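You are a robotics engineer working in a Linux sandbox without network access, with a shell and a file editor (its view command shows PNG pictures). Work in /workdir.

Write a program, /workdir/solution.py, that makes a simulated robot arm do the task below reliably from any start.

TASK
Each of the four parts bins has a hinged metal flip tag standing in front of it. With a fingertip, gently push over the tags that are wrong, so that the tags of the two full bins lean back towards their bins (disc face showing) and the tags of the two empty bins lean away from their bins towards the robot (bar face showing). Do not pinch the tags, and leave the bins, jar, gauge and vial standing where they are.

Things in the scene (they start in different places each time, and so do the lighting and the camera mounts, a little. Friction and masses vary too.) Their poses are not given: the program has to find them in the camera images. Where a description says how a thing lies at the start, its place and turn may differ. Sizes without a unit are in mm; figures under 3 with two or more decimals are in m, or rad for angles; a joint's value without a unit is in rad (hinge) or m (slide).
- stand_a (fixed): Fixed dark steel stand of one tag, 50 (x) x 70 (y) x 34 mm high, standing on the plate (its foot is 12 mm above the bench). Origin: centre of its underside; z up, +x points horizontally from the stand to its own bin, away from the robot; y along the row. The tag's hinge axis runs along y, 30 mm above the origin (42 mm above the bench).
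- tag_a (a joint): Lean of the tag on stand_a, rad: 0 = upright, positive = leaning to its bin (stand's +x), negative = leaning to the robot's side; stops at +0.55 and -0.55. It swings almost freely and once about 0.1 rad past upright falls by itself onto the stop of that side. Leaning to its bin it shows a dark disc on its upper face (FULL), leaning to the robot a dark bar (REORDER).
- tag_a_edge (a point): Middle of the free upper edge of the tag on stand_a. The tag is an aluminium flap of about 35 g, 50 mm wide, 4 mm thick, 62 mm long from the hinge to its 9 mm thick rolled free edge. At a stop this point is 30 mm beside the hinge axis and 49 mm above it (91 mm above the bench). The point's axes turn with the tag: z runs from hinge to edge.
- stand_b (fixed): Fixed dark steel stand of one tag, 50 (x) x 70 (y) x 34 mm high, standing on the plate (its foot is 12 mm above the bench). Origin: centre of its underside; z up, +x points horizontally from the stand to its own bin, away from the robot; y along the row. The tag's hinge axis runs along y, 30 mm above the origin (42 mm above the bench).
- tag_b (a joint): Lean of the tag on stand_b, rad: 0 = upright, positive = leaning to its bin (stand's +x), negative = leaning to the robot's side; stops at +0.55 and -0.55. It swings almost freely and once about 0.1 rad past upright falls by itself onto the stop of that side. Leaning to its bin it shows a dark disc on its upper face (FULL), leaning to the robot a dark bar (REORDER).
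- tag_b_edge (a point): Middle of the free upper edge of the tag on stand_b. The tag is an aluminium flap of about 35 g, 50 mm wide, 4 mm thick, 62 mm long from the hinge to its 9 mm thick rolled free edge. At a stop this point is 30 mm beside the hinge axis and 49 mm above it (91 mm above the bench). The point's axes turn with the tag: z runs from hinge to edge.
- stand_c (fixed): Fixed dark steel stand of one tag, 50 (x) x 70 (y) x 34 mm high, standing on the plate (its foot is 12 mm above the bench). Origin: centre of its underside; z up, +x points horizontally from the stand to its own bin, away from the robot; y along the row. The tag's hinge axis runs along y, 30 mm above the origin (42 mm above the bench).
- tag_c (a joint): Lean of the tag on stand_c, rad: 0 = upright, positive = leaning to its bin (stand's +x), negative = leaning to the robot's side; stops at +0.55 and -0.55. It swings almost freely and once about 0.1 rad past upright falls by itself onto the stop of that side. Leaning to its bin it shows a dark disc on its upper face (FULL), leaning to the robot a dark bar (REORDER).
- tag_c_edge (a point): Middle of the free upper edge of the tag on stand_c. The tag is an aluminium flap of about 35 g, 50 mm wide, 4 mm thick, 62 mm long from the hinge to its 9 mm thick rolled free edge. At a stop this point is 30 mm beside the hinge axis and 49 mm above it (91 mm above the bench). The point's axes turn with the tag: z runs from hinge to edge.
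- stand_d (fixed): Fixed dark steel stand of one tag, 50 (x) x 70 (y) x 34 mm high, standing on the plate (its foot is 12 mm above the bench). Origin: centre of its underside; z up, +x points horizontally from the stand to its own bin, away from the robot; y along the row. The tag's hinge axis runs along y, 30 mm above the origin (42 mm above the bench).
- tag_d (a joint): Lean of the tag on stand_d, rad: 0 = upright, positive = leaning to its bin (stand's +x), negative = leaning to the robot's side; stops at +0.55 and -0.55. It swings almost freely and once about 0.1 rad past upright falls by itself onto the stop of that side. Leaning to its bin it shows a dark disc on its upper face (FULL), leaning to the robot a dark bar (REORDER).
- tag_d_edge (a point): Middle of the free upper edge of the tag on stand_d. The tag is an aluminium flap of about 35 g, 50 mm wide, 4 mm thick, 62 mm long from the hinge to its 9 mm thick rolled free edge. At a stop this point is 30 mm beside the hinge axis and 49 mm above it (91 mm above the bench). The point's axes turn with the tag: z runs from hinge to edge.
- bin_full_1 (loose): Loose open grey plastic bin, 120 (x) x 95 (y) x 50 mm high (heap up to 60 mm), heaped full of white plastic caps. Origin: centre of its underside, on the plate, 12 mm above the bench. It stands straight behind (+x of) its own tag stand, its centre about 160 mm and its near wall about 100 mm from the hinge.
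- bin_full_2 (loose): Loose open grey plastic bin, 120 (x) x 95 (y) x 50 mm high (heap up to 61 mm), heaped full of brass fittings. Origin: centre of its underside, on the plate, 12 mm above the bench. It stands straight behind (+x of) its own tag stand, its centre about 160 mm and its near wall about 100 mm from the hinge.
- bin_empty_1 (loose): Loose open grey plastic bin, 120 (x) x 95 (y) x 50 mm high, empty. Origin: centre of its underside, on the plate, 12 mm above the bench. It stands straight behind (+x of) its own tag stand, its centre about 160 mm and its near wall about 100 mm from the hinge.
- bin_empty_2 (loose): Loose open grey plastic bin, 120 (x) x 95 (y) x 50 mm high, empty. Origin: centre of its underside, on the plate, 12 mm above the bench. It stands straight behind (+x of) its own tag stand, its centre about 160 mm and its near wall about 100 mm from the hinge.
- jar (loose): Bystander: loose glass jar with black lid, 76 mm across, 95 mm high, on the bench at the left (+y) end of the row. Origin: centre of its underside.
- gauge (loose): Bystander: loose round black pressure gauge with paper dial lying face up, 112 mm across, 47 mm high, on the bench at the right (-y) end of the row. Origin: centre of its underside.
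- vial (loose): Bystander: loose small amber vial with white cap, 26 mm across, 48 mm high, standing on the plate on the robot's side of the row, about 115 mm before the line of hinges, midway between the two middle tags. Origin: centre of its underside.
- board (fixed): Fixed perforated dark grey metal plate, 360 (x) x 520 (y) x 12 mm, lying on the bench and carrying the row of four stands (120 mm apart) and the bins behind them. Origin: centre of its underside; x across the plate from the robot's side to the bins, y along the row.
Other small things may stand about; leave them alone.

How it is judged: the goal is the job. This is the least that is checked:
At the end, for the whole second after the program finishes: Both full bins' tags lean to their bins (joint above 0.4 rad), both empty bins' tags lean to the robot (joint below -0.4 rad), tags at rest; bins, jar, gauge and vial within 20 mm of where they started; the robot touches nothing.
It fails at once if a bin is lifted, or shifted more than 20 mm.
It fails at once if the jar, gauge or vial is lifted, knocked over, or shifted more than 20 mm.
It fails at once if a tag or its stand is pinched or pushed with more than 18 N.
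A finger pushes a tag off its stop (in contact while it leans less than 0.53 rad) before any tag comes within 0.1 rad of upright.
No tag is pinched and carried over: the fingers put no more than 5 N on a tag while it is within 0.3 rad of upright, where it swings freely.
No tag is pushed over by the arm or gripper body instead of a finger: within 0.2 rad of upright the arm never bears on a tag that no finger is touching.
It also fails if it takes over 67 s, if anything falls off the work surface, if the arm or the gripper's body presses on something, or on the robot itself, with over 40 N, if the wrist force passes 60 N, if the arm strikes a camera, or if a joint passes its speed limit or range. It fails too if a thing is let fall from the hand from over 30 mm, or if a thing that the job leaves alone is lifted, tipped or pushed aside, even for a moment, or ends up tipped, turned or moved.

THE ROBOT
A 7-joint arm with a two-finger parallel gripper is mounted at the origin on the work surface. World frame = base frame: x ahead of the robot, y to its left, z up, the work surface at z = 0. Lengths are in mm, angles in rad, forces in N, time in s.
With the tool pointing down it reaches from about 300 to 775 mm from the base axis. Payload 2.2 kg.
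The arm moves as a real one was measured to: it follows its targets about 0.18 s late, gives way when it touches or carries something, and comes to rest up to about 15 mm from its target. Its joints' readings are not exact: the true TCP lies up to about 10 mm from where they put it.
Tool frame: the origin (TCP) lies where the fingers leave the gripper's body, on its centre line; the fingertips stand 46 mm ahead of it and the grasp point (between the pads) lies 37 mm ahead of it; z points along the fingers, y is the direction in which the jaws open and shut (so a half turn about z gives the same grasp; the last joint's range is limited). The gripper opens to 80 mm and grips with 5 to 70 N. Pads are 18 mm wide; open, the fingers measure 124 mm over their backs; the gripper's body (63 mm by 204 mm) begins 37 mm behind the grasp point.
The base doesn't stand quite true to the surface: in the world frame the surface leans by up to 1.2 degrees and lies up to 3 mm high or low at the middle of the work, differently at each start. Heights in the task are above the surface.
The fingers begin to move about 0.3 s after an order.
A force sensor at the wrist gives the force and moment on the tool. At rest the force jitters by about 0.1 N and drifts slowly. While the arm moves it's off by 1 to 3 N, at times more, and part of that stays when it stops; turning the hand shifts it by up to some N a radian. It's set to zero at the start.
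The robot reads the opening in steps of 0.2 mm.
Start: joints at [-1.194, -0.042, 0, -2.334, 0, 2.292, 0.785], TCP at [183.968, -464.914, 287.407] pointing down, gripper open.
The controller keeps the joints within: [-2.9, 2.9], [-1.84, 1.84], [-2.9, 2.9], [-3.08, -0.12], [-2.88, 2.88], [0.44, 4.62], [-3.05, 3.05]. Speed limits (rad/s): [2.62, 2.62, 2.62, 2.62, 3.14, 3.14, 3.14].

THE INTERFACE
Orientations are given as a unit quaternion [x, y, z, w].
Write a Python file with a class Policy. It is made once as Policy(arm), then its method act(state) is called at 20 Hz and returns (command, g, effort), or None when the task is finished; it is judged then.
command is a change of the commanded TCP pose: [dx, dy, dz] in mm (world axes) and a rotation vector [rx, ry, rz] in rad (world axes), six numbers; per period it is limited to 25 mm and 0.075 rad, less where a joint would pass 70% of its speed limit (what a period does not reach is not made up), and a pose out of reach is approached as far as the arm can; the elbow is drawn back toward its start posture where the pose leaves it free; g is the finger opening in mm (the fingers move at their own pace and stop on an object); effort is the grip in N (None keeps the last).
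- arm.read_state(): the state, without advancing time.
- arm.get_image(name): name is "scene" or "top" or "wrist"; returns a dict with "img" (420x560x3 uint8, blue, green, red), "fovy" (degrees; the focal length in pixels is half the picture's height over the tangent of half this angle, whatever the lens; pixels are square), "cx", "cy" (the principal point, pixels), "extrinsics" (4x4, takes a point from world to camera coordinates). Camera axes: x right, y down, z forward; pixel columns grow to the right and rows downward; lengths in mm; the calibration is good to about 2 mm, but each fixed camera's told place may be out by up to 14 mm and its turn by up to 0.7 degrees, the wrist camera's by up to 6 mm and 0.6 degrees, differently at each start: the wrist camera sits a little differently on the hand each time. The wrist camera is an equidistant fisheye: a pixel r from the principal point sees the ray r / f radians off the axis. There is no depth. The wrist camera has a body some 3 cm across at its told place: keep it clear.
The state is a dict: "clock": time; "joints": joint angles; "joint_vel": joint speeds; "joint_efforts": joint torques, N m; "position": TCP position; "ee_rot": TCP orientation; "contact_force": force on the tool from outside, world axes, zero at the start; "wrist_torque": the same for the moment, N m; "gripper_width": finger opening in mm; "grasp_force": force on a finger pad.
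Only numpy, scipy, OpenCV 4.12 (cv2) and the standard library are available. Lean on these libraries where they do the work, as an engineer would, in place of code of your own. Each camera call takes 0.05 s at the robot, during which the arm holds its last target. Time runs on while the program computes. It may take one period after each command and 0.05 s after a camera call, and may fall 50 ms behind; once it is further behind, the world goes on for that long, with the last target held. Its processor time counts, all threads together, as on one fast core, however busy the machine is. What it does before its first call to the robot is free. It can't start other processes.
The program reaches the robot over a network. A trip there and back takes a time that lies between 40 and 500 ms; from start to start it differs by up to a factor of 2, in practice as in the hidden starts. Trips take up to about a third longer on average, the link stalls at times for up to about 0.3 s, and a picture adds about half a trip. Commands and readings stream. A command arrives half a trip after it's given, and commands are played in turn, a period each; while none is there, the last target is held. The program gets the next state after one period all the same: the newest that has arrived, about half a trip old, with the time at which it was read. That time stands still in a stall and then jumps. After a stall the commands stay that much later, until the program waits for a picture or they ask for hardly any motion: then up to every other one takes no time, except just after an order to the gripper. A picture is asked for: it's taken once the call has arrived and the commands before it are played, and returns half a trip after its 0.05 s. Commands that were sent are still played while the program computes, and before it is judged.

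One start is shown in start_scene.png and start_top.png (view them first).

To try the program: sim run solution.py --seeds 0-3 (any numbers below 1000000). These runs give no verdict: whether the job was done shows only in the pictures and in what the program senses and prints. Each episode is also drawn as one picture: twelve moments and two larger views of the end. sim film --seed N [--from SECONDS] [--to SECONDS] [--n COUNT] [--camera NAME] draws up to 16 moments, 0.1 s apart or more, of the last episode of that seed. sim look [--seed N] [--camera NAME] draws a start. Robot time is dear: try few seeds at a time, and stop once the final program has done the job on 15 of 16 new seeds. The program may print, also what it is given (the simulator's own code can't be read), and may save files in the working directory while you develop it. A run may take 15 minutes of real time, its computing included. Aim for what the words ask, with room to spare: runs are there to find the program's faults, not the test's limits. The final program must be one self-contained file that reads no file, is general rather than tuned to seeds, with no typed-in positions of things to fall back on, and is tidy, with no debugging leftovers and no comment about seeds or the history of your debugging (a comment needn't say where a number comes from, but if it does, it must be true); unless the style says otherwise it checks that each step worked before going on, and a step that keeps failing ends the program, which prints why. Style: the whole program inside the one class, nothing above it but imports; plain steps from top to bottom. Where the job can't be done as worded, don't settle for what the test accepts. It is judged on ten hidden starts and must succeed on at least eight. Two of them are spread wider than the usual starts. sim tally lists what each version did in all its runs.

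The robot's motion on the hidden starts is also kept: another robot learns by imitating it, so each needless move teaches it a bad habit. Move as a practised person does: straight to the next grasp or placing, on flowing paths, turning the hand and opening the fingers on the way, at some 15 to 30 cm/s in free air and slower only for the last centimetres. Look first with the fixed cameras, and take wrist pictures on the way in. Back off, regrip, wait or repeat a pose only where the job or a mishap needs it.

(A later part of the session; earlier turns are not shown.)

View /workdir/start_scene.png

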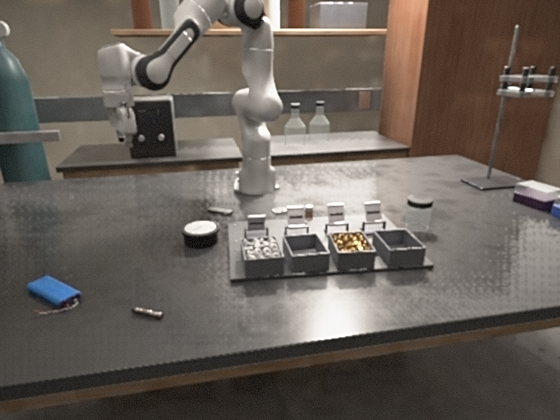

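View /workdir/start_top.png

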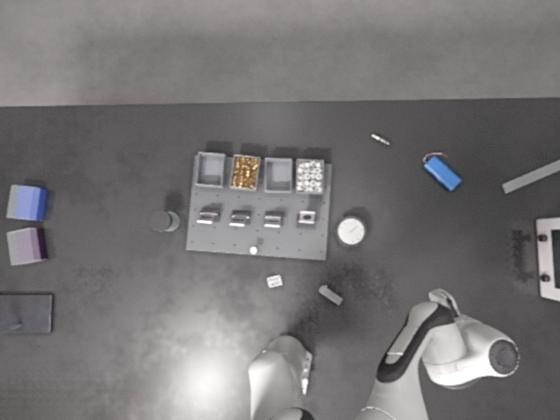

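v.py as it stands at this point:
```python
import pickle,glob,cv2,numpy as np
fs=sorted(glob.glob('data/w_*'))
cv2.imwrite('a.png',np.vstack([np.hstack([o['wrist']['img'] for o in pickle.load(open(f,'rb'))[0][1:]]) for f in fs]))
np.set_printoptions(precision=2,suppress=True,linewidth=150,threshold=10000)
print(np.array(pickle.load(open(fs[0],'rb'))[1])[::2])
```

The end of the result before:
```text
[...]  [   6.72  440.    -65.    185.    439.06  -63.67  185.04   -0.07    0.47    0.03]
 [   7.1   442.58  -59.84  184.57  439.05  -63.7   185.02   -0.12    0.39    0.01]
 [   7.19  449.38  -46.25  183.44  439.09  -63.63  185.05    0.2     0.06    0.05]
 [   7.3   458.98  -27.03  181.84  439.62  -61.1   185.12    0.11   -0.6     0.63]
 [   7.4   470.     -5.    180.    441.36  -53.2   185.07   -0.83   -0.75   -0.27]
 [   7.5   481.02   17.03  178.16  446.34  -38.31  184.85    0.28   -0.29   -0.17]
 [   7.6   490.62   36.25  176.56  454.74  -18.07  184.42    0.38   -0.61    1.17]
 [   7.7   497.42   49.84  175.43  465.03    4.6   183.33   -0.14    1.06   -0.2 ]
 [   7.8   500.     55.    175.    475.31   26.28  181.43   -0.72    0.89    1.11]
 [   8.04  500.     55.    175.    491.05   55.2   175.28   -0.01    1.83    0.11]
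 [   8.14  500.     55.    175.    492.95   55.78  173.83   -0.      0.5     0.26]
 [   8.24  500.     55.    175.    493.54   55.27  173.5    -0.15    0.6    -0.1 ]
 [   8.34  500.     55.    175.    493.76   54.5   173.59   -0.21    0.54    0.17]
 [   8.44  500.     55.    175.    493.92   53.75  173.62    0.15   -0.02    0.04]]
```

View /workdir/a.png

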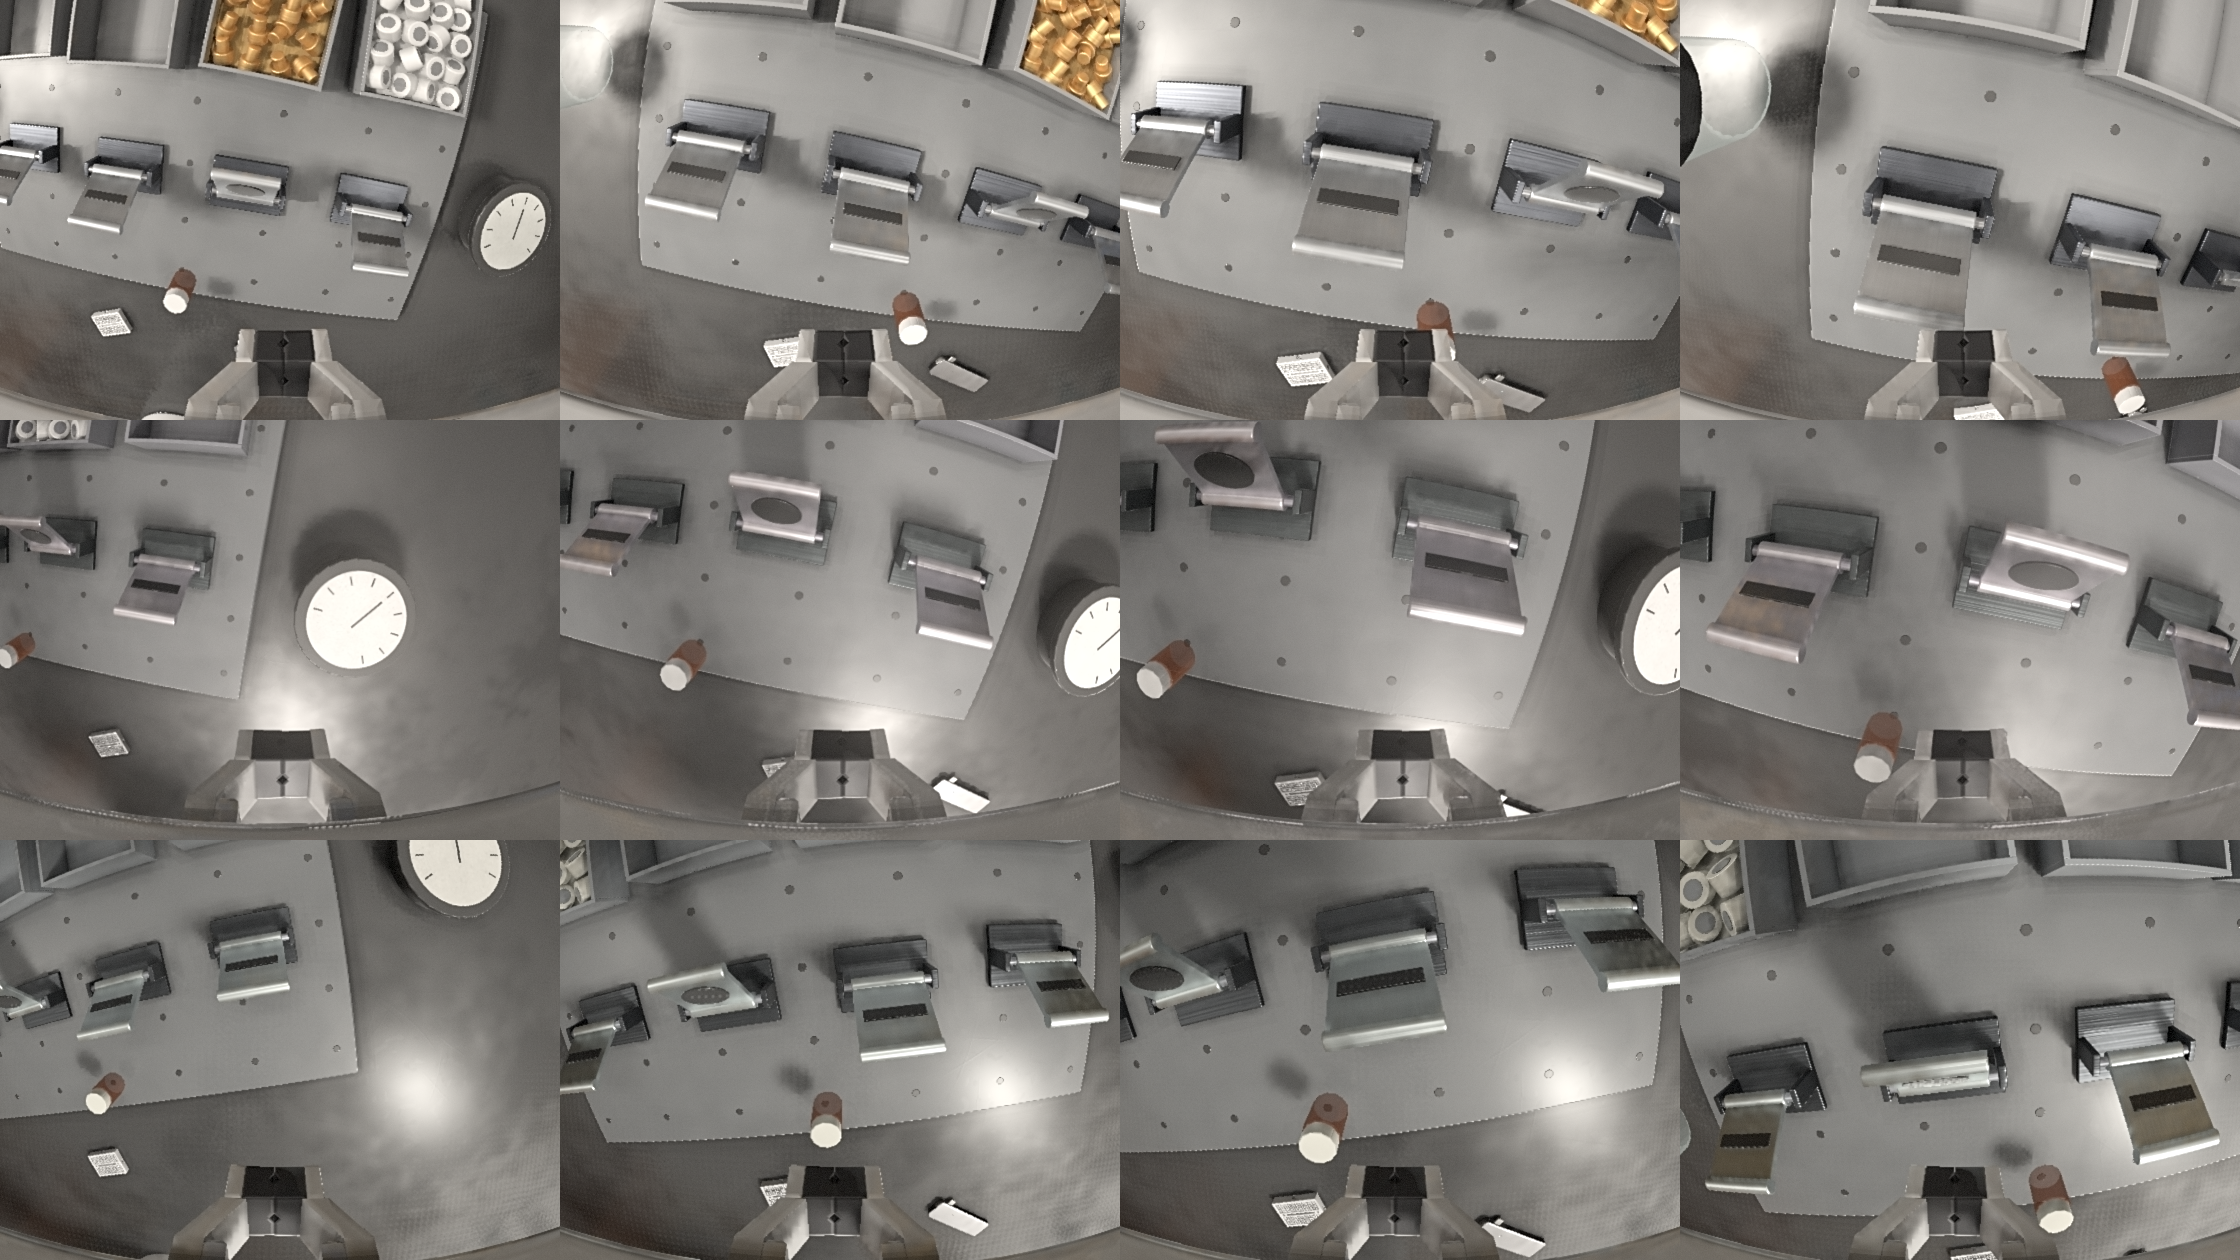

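```bash
cd /workdir; cat > v.py <<'E'
import pickle,glob,cv2,numpy as np
fs=sorted(glob.glob('data/w_*'))
D=[pickle.load(open(f,'rb'))[0] for f in fs]
def c(i,j,x,y,k='wrist'): return cv2.resize(D[i][j][k]['img'][y:y+200,x:x+200],None,fx=3.2,fy=3.2,interpolation=cv2.INTER_CUBIC)
cv2.imwrite('a.png',np.vstack([np.hstack([c(0,3,150,85),c(1,3,20,0),c(2,3,360,10)]),np.hstack([c(1,4,260,70),c(0,3,185,220),c(0,2,230,100,'moving')])]))
E
python3 v.py
```

View /workdir/a.png

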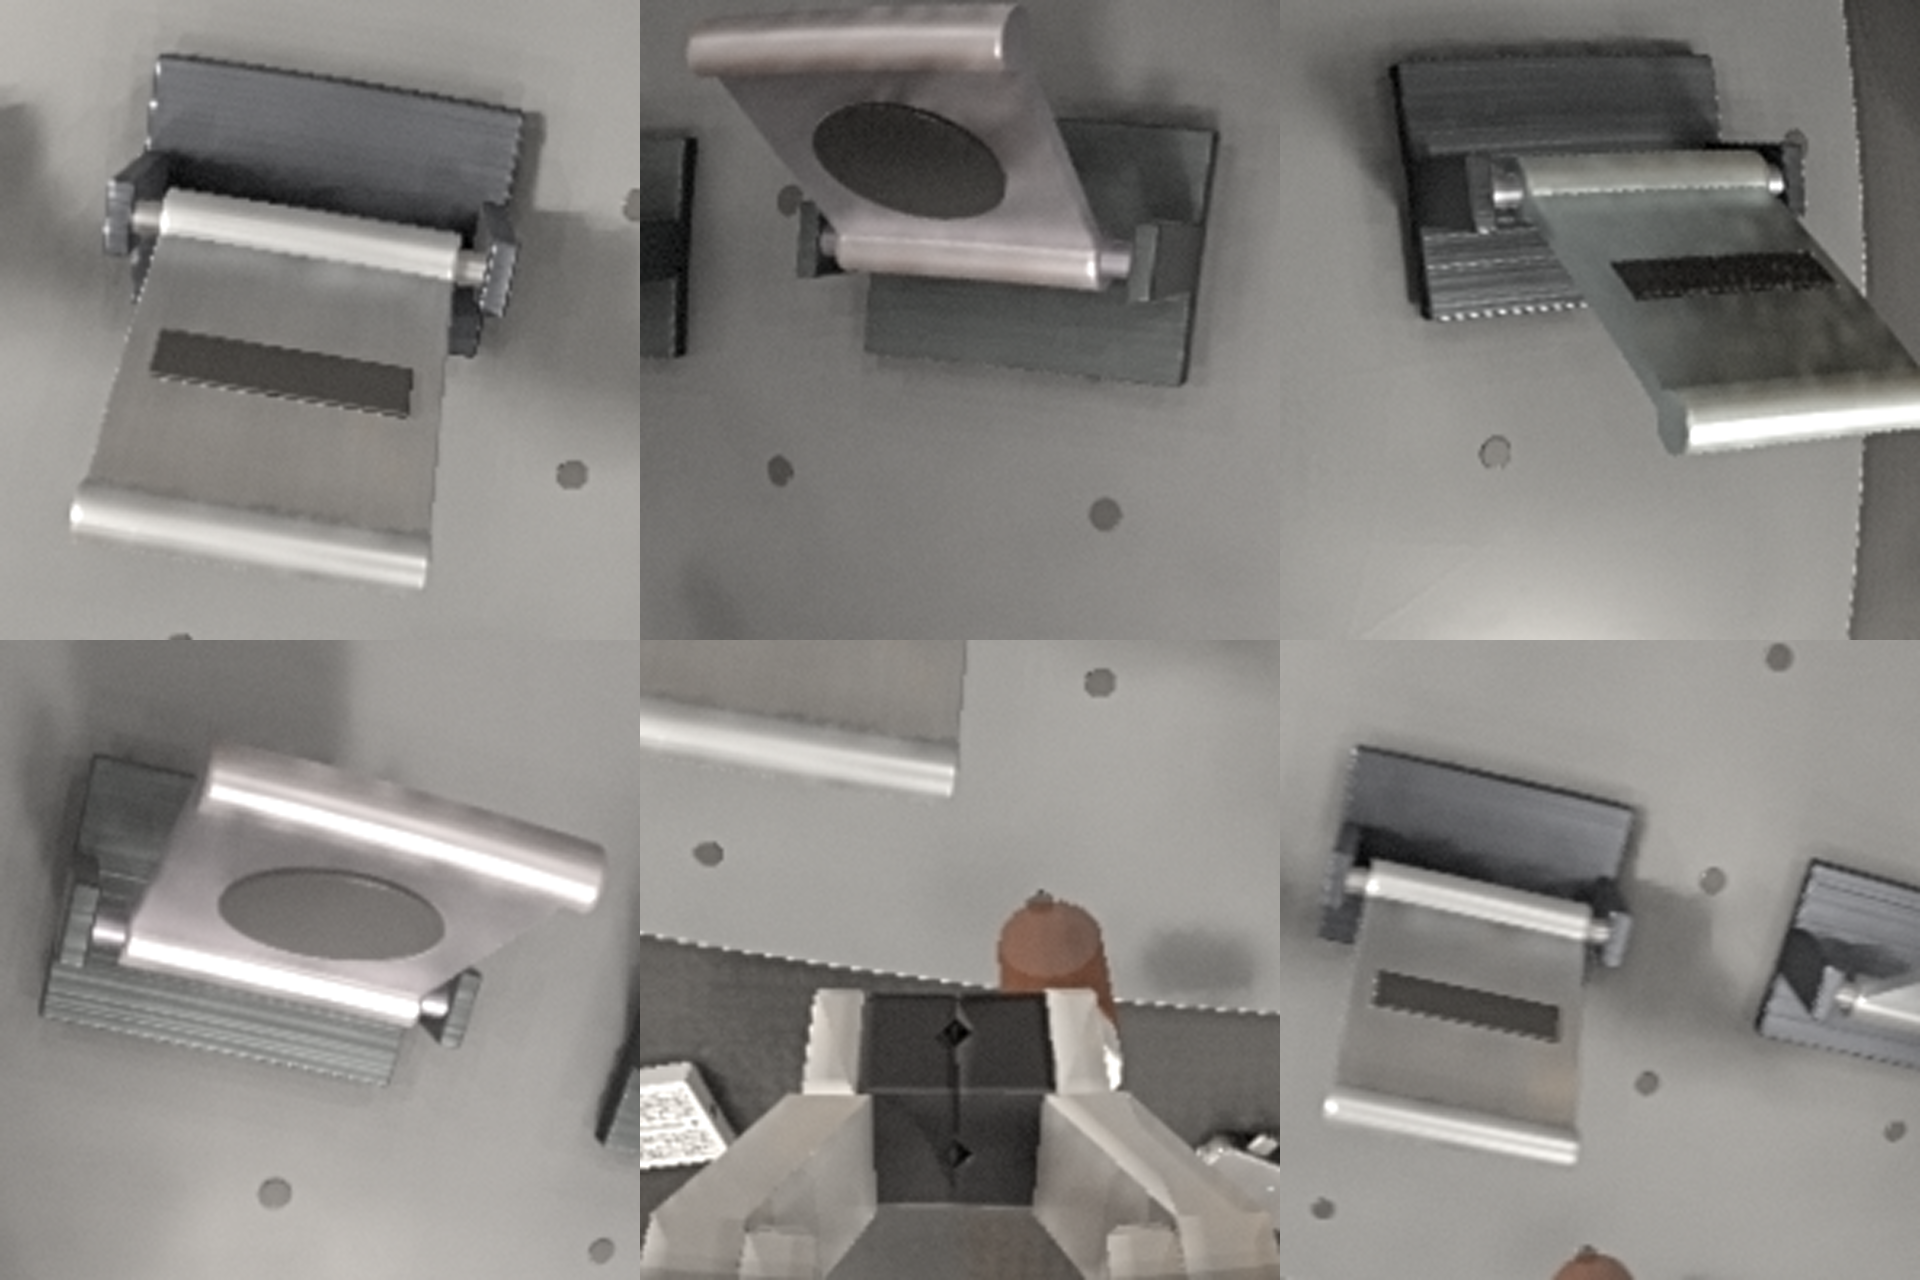

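```bash
cd /workdir; cat > solution.py <<'E'
import itertools

import cv2
import numpy as np
from scipy.interpolate import BSpline
from scipy.spatial.transform import Rotation


class Policy:
    """Pushes over the wrong flip tags with the tip of the shut fingers.

    The top camera gives the row, the full bins and the lean of each tag. A wrist
    picture on the way to each tag places it exactly and checks the tag before it.
    Lengths are in mm. Row axes: x towards the bins, y along the row, z up.
    """

    PERIOD = 0.05
    FINGER = 46.0           # TCP to fingertip
    PITCH = 120.0           # stand to stand
    HINGE_HEIGHT = 42.0     # above the bench
    BIN_BEHIND = 160.0      # hinge to the centre of its bin
    BIN_TOP = 62.0          # above the bench
    STOP = 0.55             # lean of a tag at rest, rad
    UP = np.array([0.0, 0.0, 1.0])

    def __init__(self, arm):
        cv2.setNumThreads(1)
        self.arm = arm
        self.shapes = {side: self.tag_shape(side) for side in (-1, 0, 1)}

    def survey(self, picture):
        brass, self.yaw = self.find_brass_bin(picture)
        first = brass - self.row([self.BIN_BEHIND, 0, self.BIN_TOP - self.HINGE_HEIGHT])
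        hinges = [self.find_tag_from_top(picture, first)[1]]
        while len(hinges) < 4:
            step = self.row([0, self.PITCH, 0])
            right = self.find_tag_from_top(picture, hinges[0] - step)
            left = self.find_tag_from_top(picture, hinges[-1] + step)
            hinges = [right[1]] + hinges if right[0] > left[0] else hinges + [left[1]]
            along = hinges[-1] - hinges[0]
            self.yaw = np.arctan2(-along[0], along[1])
        return [self.find_tag_from_top(picture, h) for h in hinges]

    def row(self, offset):
        return Rotation.from_euler("z", self.yaw).apply(offset)

    def find_brass_bin(self, picture):
        cell = 3.0
        x, y = np.meshgrid(np.arange(300, 1000, cell), np.arange(-600, 600, cell))
        plan = np.dstack([x, y, np.full_like(x, self.BIN_TOP)])
        hsv = cv2.cvtColor(self.sample(picture, plan), cv2.COLOR_BGR2HSV)
        mask = cv2.inRange(hsv, (8, 70, 40), (32, 255, 255))
        mask = cv2.morphologyEx(mask, cv2.MORPH_CLOSE, np.ones((5, 5), np.uint8))
        outlines = cv2.findContours(mask, cv2.RETR_EXTERNAL, cv2.CHAIN_APPROX_SIMPLE)[0]
        heap = min(outlines, key=lambda o: abs(cv2.contourArea(o) * cell**2 - 9500))
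        self.area = cv2.contourArea(heap) * cell**2
        centre, _, angle = cv2.minAreaRect(heap)
        self.y0=(angle + 45) % 90 - 45
        return plan[0, 0] + cell * np.r_[centre, 0], np.radians((angle + 45) % 90 - 45)

    def roughness(self, picture, hinge):
        x, y = np.meshgrid(np.arange(-39, 40, 3.0), np.arange(-27, 28, 3.0))
        inside = np.dstack([x + self.BIN_BEHIND, y, np.full_like(x, self.BIN_TOP - self.HINGE_HEIGHT)])
        points = hinge + self.row(inside.reshape(-1, 3)).reshape(inside.shape)
        grey = self.sample(picture, points).mean(axis=2)
        return np.median(np.abs(grey - cv2.GaussianBlur(grey, (0, 0), 2))) / grey.mean()

    def find_tag_from_top(self, picture, guess):
        fits = {side: self.match(picture, guess, side, 2.0, 30) for side in (-1, 1)}
        side = max(fits, key=lambda s: fits[s][0])
        score, hinge = fits[side]
        return score, self.at_height(picture, hinge, self.HINGE_HEIGHT), side, fits[-side][0]

    def at_height(self, picture, point, height):
        eye = self.eye(picture)
        return eye + (point - eye) * (height - eye[2]) / (point[2] - eye[2])

    def tag_shape(self, side):
        """Convex parts of a stand and its tag about the hinge, as (corners, shade), lowest first."""
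        def box(x, y, z):
            return np.array(list(itertools.product(x, y, z)), float)

        turn = np.linspace(0, 2 * np.pi, 16, endpoint=False)
        ring = np.c_[np.cos(turn), np.sin(turn)]
        roll = np.array([(4.5 * c, y, 4.5 * s) for c, s in ring for y in (-25, 25)])
        disc = np.array([(-2, 15 * c, 31 + 15 * s) for c, s in ring])
        bar = box([2], (-20, 20), (26.5, 35.5))
        lean = Rotation.from_euler("y", side * self.STOP).apply
        return [(box((-25, 25), (-35, 35), (-30, -26)), 60),
                (box((-6, 6), (-35, -31), (-26, 4)), 50),
                (box((-6, 6), (31, 35), (-26, 4)), 50),
                (lean(box((-2, 2), (-25, 25), (0, 57.5))), 140),
                (lean(disc if side > 0 else bar), 50),
                (roll, 200),
                (lean(roll + [0, 0, 57.5]), 200)]

    def match(self, picture, hinge, side, cell, reach):
        eye = self.eye(picture)
        centre = hinge + 12 * self.UP
        distance = np.linalg.norm(centre - eye)
        ahead = (centre - eye) / distance
        down = np.cross(ahead, self.row([0, 1, 0]))
        down /= np.linalg.norm(down)
        axes = np.array([np.cross(down, ahead), down, ahead])

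        half, slack = round(62 / cell), round(reach / cell)
        drawn = np.full((2 * half + 1,) * 2, 120, np.uint8)
        for corners, shade in self.shapes[side]:
            local = (hinge + self.row(corners) - eye) @ axes.T
            pixels = local[:, :2] / local[:, 2:] * distance / cell + half
            cv2.fillConvexPoly(drawn, cv2.convexHull(np.int32(np.round(16 * pixels))), shade, cv2.LINE_AA, 4)

        ticks = cell * np.arange(-half - slack, half + slack + 1)
        view = centre + np.dstack(np.meshgrid(ticks, ticks)) @ axes[:2]
        seen = cv2.cvtColor(self.sample(picture, view), cv2.COLOR_BGR2GRAY)
        scores = cv2.matchTemplate(self.edges(seen), self.edges(drawn), cv2.TM_CCORR_NORMED)
        _, score, _, peak = cv2.minMaxLoc(scores)
        self.dbg=(seen[peak[1]:peak[1]+2*half+1,peak[0]:peak[0]+2*half+1],drawn)
        return score, hinge + cell * (np.array(peak) - slack) @ axes[:2]

    @staticmethod
    def edges(grey):
        smooth = cv2.GaussianBlur(np.float32(grey), (0, 0), 1.0)
        gx, gy = cv2.Sobel(smooth, -1, 1, 0), cv2.Sobel(smooth, -1, 0, 1)
        return cv2.merge([gx, gy]) / np.sqrt(np.hypot(gx, gy) + 20)[..., None]

    @staticmethod
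    def eye(picture):
        return np.linalg.inv(picture["extrinsics"])[:3, 3]

    @staticmethod
    def sample(picture, points):
        pose, image = picture["extrinsics"], picture["img"]
        local = points @ pose[:3, :3].T + pose[:3, 3]
        focal = image.shape[0] / 2 / np.tan(np.radians(picture["fovy"]) / 2)
        if picture.get("fisheye"):
            radius = np.hypot(local[..., 0], local[..., 1]) + 1e-9
            gain = np.arctan2(radius, local[..., 2]) / radius
        else:
            gain = 1 / local[..., 2]
        pixels = focal * gain[..., None] * local[..., :2] + [picture["cx"], picture["cy"]]
        return cv2.remap(image, np.float32(pixels), None, cv2.INTER_LINEAR, borderMode=cv2.BORDER_REPLICATE)
E
cat > t1.py <<'E'
import pickle,glob,cv2,numpy as np,time
from solution import Policy
np.set_printoptions(precision=1,suppress=True,linewidth=170)
P=Policy(None)
for f in sorted(glob.glob('data/p_*')):
    c=pickle.load(open(f,'rb'))['top'];t=time.time();r=P.survey(c);t=time.time()-t
    print('%.0fms A%d y0 %.1f yaw %.1f'%(t*1e3,P.area,P.y0,np.degrees(P.yaw)),' '.join('%+d %.2f/%.2f'%(a[2],a[0],a[3]) for a in r),np.array([100*P.roughness(c,a[1]) for a in r]),np.linalg.norm(np.diff([a[1] for a in r],axis=0),axis=1))
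ims=[]
for f in sorted(glob.glob('data/w_*')):
    o=pickle.load(open(f,'rb'))[0];r=P.survey(o[0]['top']);print(f)
    for i,a in enumerate(r):
      for j,v in enumerate(o[1:]):
       for k in('wrist','moving'):
        c=dict(v[k],fisheye=1);e=P.eye(c)
        if abs(e[1]-a[1][1])>0.75*(e[2]-70):continue
        fits={s:P.match(c,a[1],s,1.25,35) for s in(-1,0,1)}
        h=P.at_height(c,fits[a[2]][1],42);h=P.match(c,h,a[2],1.,10)[1]
        zs=np.arange(24,64,4);ss=[P.match(c,P.at_height(c,h,z),a[2],1.,4)[0] for z in zs]
        z=zs[np.argmax(ss)];s,h=P.match(c,P.at_height(c,h,z),a[2],1.,4)
        if k=='wrist':ims.append(np.hstack(P.dbg))
        print(i,j,k,a[2],['%.2f'%x[0] for x in fits.values()],h-a[1],'%.2f'%s,np.array(ss)*100)
ims+=[ims[0]*0]*(-len(ims)%5)
cv2.imwrite('a.png',cv2.resize(np.vstack([np.hstack(ims[i:i+5]) for i in range(0,len(ims),5)]),None,fx=1.5,fy=1.5))
E
python3 t1.py
```

View /workdir/a.png

```text
55ms A8248 y0 -14.0 yaw -14.5 -1 0.81/0.54 -1 0.82/0.52 +1 0.84/0.53 -1 0.83/0.52 [1.9 6.  2.2 9.5] [120.2 112.  126. ]
51ms A7875 y0 15.9 yaw 13.4 +1 0.76/0.51 -1 0.79/0.55 -1 0.76/0.54 -1 0.79/0.53 [5.7 1.9 1.9 8.7] [114.  126.  118.1]
49ms A7978 y0 2.4 yaw 2.2 -1 0.77/0.57 -1 0.78/0.55 +1 0.81/0.61 -1 0.80/0.67 [7.8 1.9 6.9 2.9] [118.1 122.4 122. ]
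48ms A8023 y0 -15.9 yaw -13.5 -1 0.78/0.63 +1 0.83/0.55 -1 0.80/0.49 -1 0.73/0.45 [1.  6.  1.2 7. ] [124.  118.4 119.9]
48ms A8500 y0 -15.3 yaw -12.6 -1 0.78/0.51 +1 0.80/0.53 -1 0.75/0.56 -1 0.76/0.57 [6.  7.9 1.7 1.8] [118.5 120.1 122.3]
46ms A8100 y0 -10.3 yaw -7.2 -1 0.81/0.58 -1 0.82/0.56 -1 0.76/0.54 +1 0.79/0.55 [8.2 5.6 1.9 2.3] [124.2 120.1 115.9]
60ms A8050 y0 6.3 yaw 8.7 -1 0.83/0.58 -1 0.84/0.66 +1 0.87/0.63 -1 0.82/0.56 [7.9 1.6 1.3 7.1] [122.4 118.2 124.2]
57ms A7681 y0 -3.8 yaw -1.7 -1 0.75/0.47 +1 0.86/0.57 -1 0.75/0.62 -1 0.75/0.55 [5.  1.2 5.9 1.3] [116.2 128.  114.3]
54ms A8104 y0 -6.8 yaw -8.6 +1 0.77/0.36 -1 0.77/0.43 -1 0.79/0.41 -1 0.75/0.35 [6.7 1.  5.6 1.4] [116.3 120.1 122.5]
58ms A8266 y0 4.8 yaw 8.3 -1 0.80/0.53 -1 0.76/0.53 -1 0.76/0.55 +1 0.74/0.52 [ 5.7 10.   1.7  2.2] [116.9 124.4 116.1]
59ms A8302 y0 -9.5 yaw -9.6 -1 0.79/0.54 -1 0.81/0.61 +1 0.82/0.63 -1 0.78/0.55 [5.5 1.9 5.8 2. ] [128. 118. 120.]
58ms A8383 y0 -16.4 yaw -14.2 -1 0.79/0.56 -1 0.77/0.56 +1 0.83/0.58 -1 0.80/0.51 [1.2 1.5 6.8 6.2] [114.3 120.1 120.1]
data/w_1799221572869.pkl
0 0 wrist -1 ['0.44', '0.26', '0.34'] [-13.4 -14.9  -2. ] 0.42 [26.4 30.9 36.  39.7 41.6 41.3 40.1 39.3 38.5 38.5]
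0 0 moving -1 ['0.43', '0.25', '0.35'] [-11.8 -13.7   2. ] 0.42 [27.6 32.  35.8 39.8 41.8 41.8 40.9 40.  39.7 39.9]
1 0 wrist 1 ['0.45', '0.42', '0.58'] [-17.1 -12.6 -10. ] 0.65 [61.2 63.4 64.5 63.1 62.5 60.7 58.5 55.6 52.5 49.1]
1 0 moving 1 ['0.43', '0.42', '0.62'] [-15.3 -11.7  -6.3] 0.63 [60.7 62.  63.  63.2 62.5 61.3 59.8 58.2 55.5 52.6]
1 1 wrist 1 ['0.28', '0.36', '0.48'] [-9.6 -9.8  2. ] 0.52 [42.1 42.8 44.5 48.2 50.5 51.6 50.5 48.4 45.7 43. ]
1 1 moving 1 ['0.26', '0.35', '0.48'] [-9.5 -9.5  2. ] 0.49 [40.9 41.  41.5 45.3 47.6 48.8 48.3 47.  44.6 42.3]
1 2 wrist 1 ['0.22', '0.33', '0.41'] [-10.5  -7.7   2. ] 0.43 [36.2 37.6 37.4 40.  42.9 43.2 41.7 39.2 36.2 33.8]
1 2 moving 1 ['0.23', '0.33', '0.41'] [-10.5  -7.7   2. ] 0.44 [37.4 38.6 38.3 41.7 43.9 44.  41.7 39.3 37.1 34.7]
2 0 wrist -1 ['0.48', '0.34', '0.34'] [-15.6 -13.2  -2. ] 0.46 [35.3 40.2 43.9 45.7 45.8 45.  43.  41.8 40.5 39.4]
2 0 moving -1 ['0.45', '0.34', '0.35'] [-16.  -15.6  -2. ] 0.43 [33.3 37.6 41.2 43.1 43.3 42.1 40.6 39.  38.2 37.5]
2 1 wrist -1 ['0.51', '0.30', '0.31'] [-12.3 -11.1  -2. ] 0.49 [32.9 38.  43.  47.6 49.3 48.8 46.7 46.  45.  43.5]
2 1 moving -1 ['0.55', '0.30', '0.36'] [-12.3 -10.7  -2. ] 0.52 [34.9 39.8 44.6 49.  51.7 51.7 50.3 47.9 47.  45.1]
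2 2 wrist -1 ['0.51', '0.30', '0.22'] [-13.1  -9.5  -2. ] 0.52 [31.  37.2 43.3 49.2 51.7 50.5 47.6 46.7 44.4 39.7]
2 2 moving -1 ['0.53', '0.29', '0.24'] [-13.2  -9.6  -2. ] 0.53 [32.6 38.6 45.3 49.7 52.5 50.9 48.6 47.6 45.8 41.3]
2 3 wrist -1 ['0.48', '0.30', '0.29'] [-9.4 -8.7  2. ] 0.45 [17.2 19.5 23.8 32.  41.3 45.5 44.7 42.6 40.2 36.8]
2 3 moving -1 ['0.44', '0.28', '0.39'] [-9.2 -8.   2. ] 0.43 [17.6 20.4 25.6 33.3 40.6 43.  41.7 41.6 40.6 37.4]
3 1 wrist -1 ['0.44', '0.35', '0.30'] [-13.5 -11.4  -2. ] 0.44 [28.5 32.1 37.1 42.1 44.3 44.3 43.1 42.1 41.7 41.3]
3 1 moving -1 ['0.44', '0.34', '0.35'] [-12.7 -13.    2. ] 0.45 [29.1 32.3 36.7 41.7 44.4 44.6 43.5 42.5 41.9 41.4]
3 3 wrist -1 ['0.47', '0.27', '0.38'] [-11.3 -11.3   2. ] 0.47 [25.9 29.9 34.8 41.9 46.2 46.7 43.7 41.5 38.9 35. ]
3 3 moving -1 ['0.48', '0.29', '0.35'] [-11.2 -10.3   2. ] 0.49 [25.7 31.1 36.4 44.  48.9 49.2 45.8 44.5 43.3 40.2]
data/w_1799221588770.pkl
0 0 wrist -1 ['0.55', '0.31', '0.33'] [ 11.2 -11.2  -2. ] 0.51 [40.8 44.5 46.8 49.7 50.6 50.4 49.7 47.7 45.1 42.4]
0 0 moving -1 ['0.55', '0.29', '0.29'] [ 11.2 -11.   -2. ] 0.50 [42.2 44.6 46.9 48.9 50.  49.7 47.8 45.7 43.5 41.8]
0 1 wrist -1 ['0.46', '0.31', '0.25'] [19.6 -7.1  6.4] 0.41 [23.6 25.9 29.1 33.1 36.6 39.8 40.8 40.6 39.7 38. ]
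0 1 moving -1 ['0.46', '0.30', '0.25'] [19.6 -7.1  6.4] 0.42 [24.  26.4 28.9 33.1 37.  40.4 41.6 41.1 40.2 38.7]
0 2 wrist -1 ['0.44', '0.28', '0.21'] [18.1 -6.2  5.9] 0.41 [22.  27.1 30.4 33.  37.4 40.7 40.8 39.3 36.8 36.8]
0 2 moving -1 ['0.44', '0.29', '0.20'] [19.2 -6.2  5.9] 0.41 [22.6 26.  29.3 32.7 36.2 40.4 41.1 40.4 37.5 35.6]
1 1 wrist 1 ['0.34', '0.38', '0.60'] [12.9 -8.2 -5.9] 0.62 [58.2 60.1 61.4 61.6 60.9 59.7 57.6 54.5 51.5 48.7]
1 1 moving 1 ['0.33', '0.38', '0.60'] [12.7 -8.1 -5.9] 0.62 [58.5 60.6 61.8 62.1 61.6 60.2 57.7 55.3 52.2 49.1]
1 2 wrist 1 ['0.31', '0.26', '0.54'] [ 11.7 -10.1   2. ] 0.55 [44.7 48.4 52.  54.  54.6 54.7 54.  52.6 50.1 47. ]
1 2 moving 1 ['0.31', '0.26', '0.53'] [12.  -8.6 -2. ] 0.54 [46.3 49.6 52.7 54.1 54.4 53.8 53.4 52.3 50.4 47.8]
1 3 wrist 1 ['0.18', '0.25', '0.38'] [ 13.7 -10.1  -5.8] 0.47 [42.1 44.3 45.8 46.7 45.6 44.  43.8 43.1 41.1 37.8]
1 3 moving 1 ['0.36', '0.42', '0.44'] [14.  -9.1 -6. ] 0.51 [44.6 47.9 50.2 51.  49.2 46.8 44.7 44.3 42.5 40.1]
2 3 wrist -1 ['0.54', '0.29', '0.32'] [12.4 -5.5 -2. ] 0.51 [35.8 40.4 46.  49.8 51.1 49.6 45.7 41.8 39.3 36.1]
2 3 moving -1 ['0.53', '0.29', '0.24'] [11.4 -5.  -2. ] 0.51 [39.7 42.9 46.6 49.5 50.5 48.8 45.9 43.  40.5 36.9]
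data/w_1799221611891.pkl
0 0 wrist -1 ['0.64', '0.46', '0.38'] [1.4 0.1 2. ] 0.60 [51.3 54.1 56.7 58.1 59.4 59.6 58.2 55.8 53.4 50.8]
0 0 moving -1 ['0.64', '0.45', '0.38'] [1.3 0.3 2. ] 0.60 [51.  53.8 56.3 57.4 59.2 59.6 58.3 55.7 53.1 50.8]
0 1 wrist -1 ['0.44', '0.32', '0.22'] [6.9 5.5 9.8] 0.48 [25.7 28.8 30.6 31.3 34.2 41.6 46.2 47.5 46.5 43.6]
0 1 moving -1 ['0.44', '0.31', '0.19'] [ 5.9  5.7 10. ] 0.48 [26.5 29.4 31.3 32.  35.5 42.2 46.8 47.6 46.3 43.1]
0 2 wrist -1 ['0.45', '0.37', '0.25'] [ 5.1  8.4 10. ] 0.46 [16.7 22.1 26.5 30.3 35.  42.  45.6 46.4 44.1 40.5]
0 2 moving -1 ['0.46', '0.37', '0.27'] [5.5 7.4 9.9] 0.46 [19.  24.1 28.7 32.  35.7 42.2 46.1 46.3 44.4 41.1]
1 0 wrist -1 ['0.59', '0.45', '0.36'] [-0.7 -2.5  2. ] 0.54 [44.1 47.6 50.2 52.8 54.4 54.5 53.8 52.2 50.2 47.7]
1 0 moving -1 ['0.59', '0.45', '0.36'] [-0.7 -2.5  2. ] 0.55 [43.9 47.3 50.  52.6 54.2 54.8 54.1 52.6 50.6 48.3]
1 1 wrist -1 ['0.56', '0.35', '0.30'] [3.7 1.4 6. ] 0.53 [32.7 37.6 40.5 43.9 48.2 52.4 52.8 51.4 48.  45.4]
1 1 moving -1 ['0.59', '0.34', '0.31'] [2.5 1.8 2. ] 0.56 [36.8 41.3 45.2 49.  52.7 55.9 55.6 53.7 50.  47.2]
1 2 wrist -1 ['0.58', '0.45', '0.39'] [ 0.9  2.8 -2. ] 0.55 [32.8 40.1 46.6 52.  55.1 54.8 51.6 47.6 45.6 43.7]
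1 2 moving -1 ['0.60', '0.40', '0.33'] [2.  2.8 2. ] 0.57 [32.9 39.7 46.5 51.4 55.6 56.8 54.2 49.5 46.9 45. ]
1 3 wrist -1 ['0.26', '0.24', '0.26'] [  9.3   6.5 -17.2] 0.30 [30.3 28.9 26.8 23.5 20.  16.8 14.9 13.5 11.8 10.2]
1 3 moving -1 ['0.24', '0.25', '0.23'] [ 7.2  8.8 10.4] 0.35 [ 8.1  7.5  7.8 12.5 18.9 26.  32.4 34.8 34.5 33.4]
2 1 wrist 1 ['0.25', '0.33', '0.65'] [-1.5  3.3 -5.8] 0.60 [57.  58.7 59.9 60.4 59.9 58.7 56.8 55.1 53.4 51.4]
2 1 moving 1 ['0.26', '0.33', '0.64'] [-1.8  3.6 -5.8] 0.59 [56.5 57.9 58.8 59.2 58.9 58.3 57.1 56.  53.8 50.9]
2 2 moving 1 ['0.37', '0.39', '0.59'] [ 2.1 -0.9  6.5] 0.56 [45.  48.4 52.1 54.4 54.9 54.9 55.7 54.9 53.1 50.4]
2 3 wrist 1 ['0.24', '0.42', '0.53'] [ 0.1  1.7 -2.1] 0.50 [43.9 43.2 45.8 48.4 49.6 49.3 47.3 44.6 41.8 38.5]
2 3 moving 1 ['0.42', '0.39', '0.62'] [ 1.4  3.  -2.2] 0.60 [50.8 54.6 57.8 59.5 59.5 57.6 54.5 51.  46.9 43.2]
```

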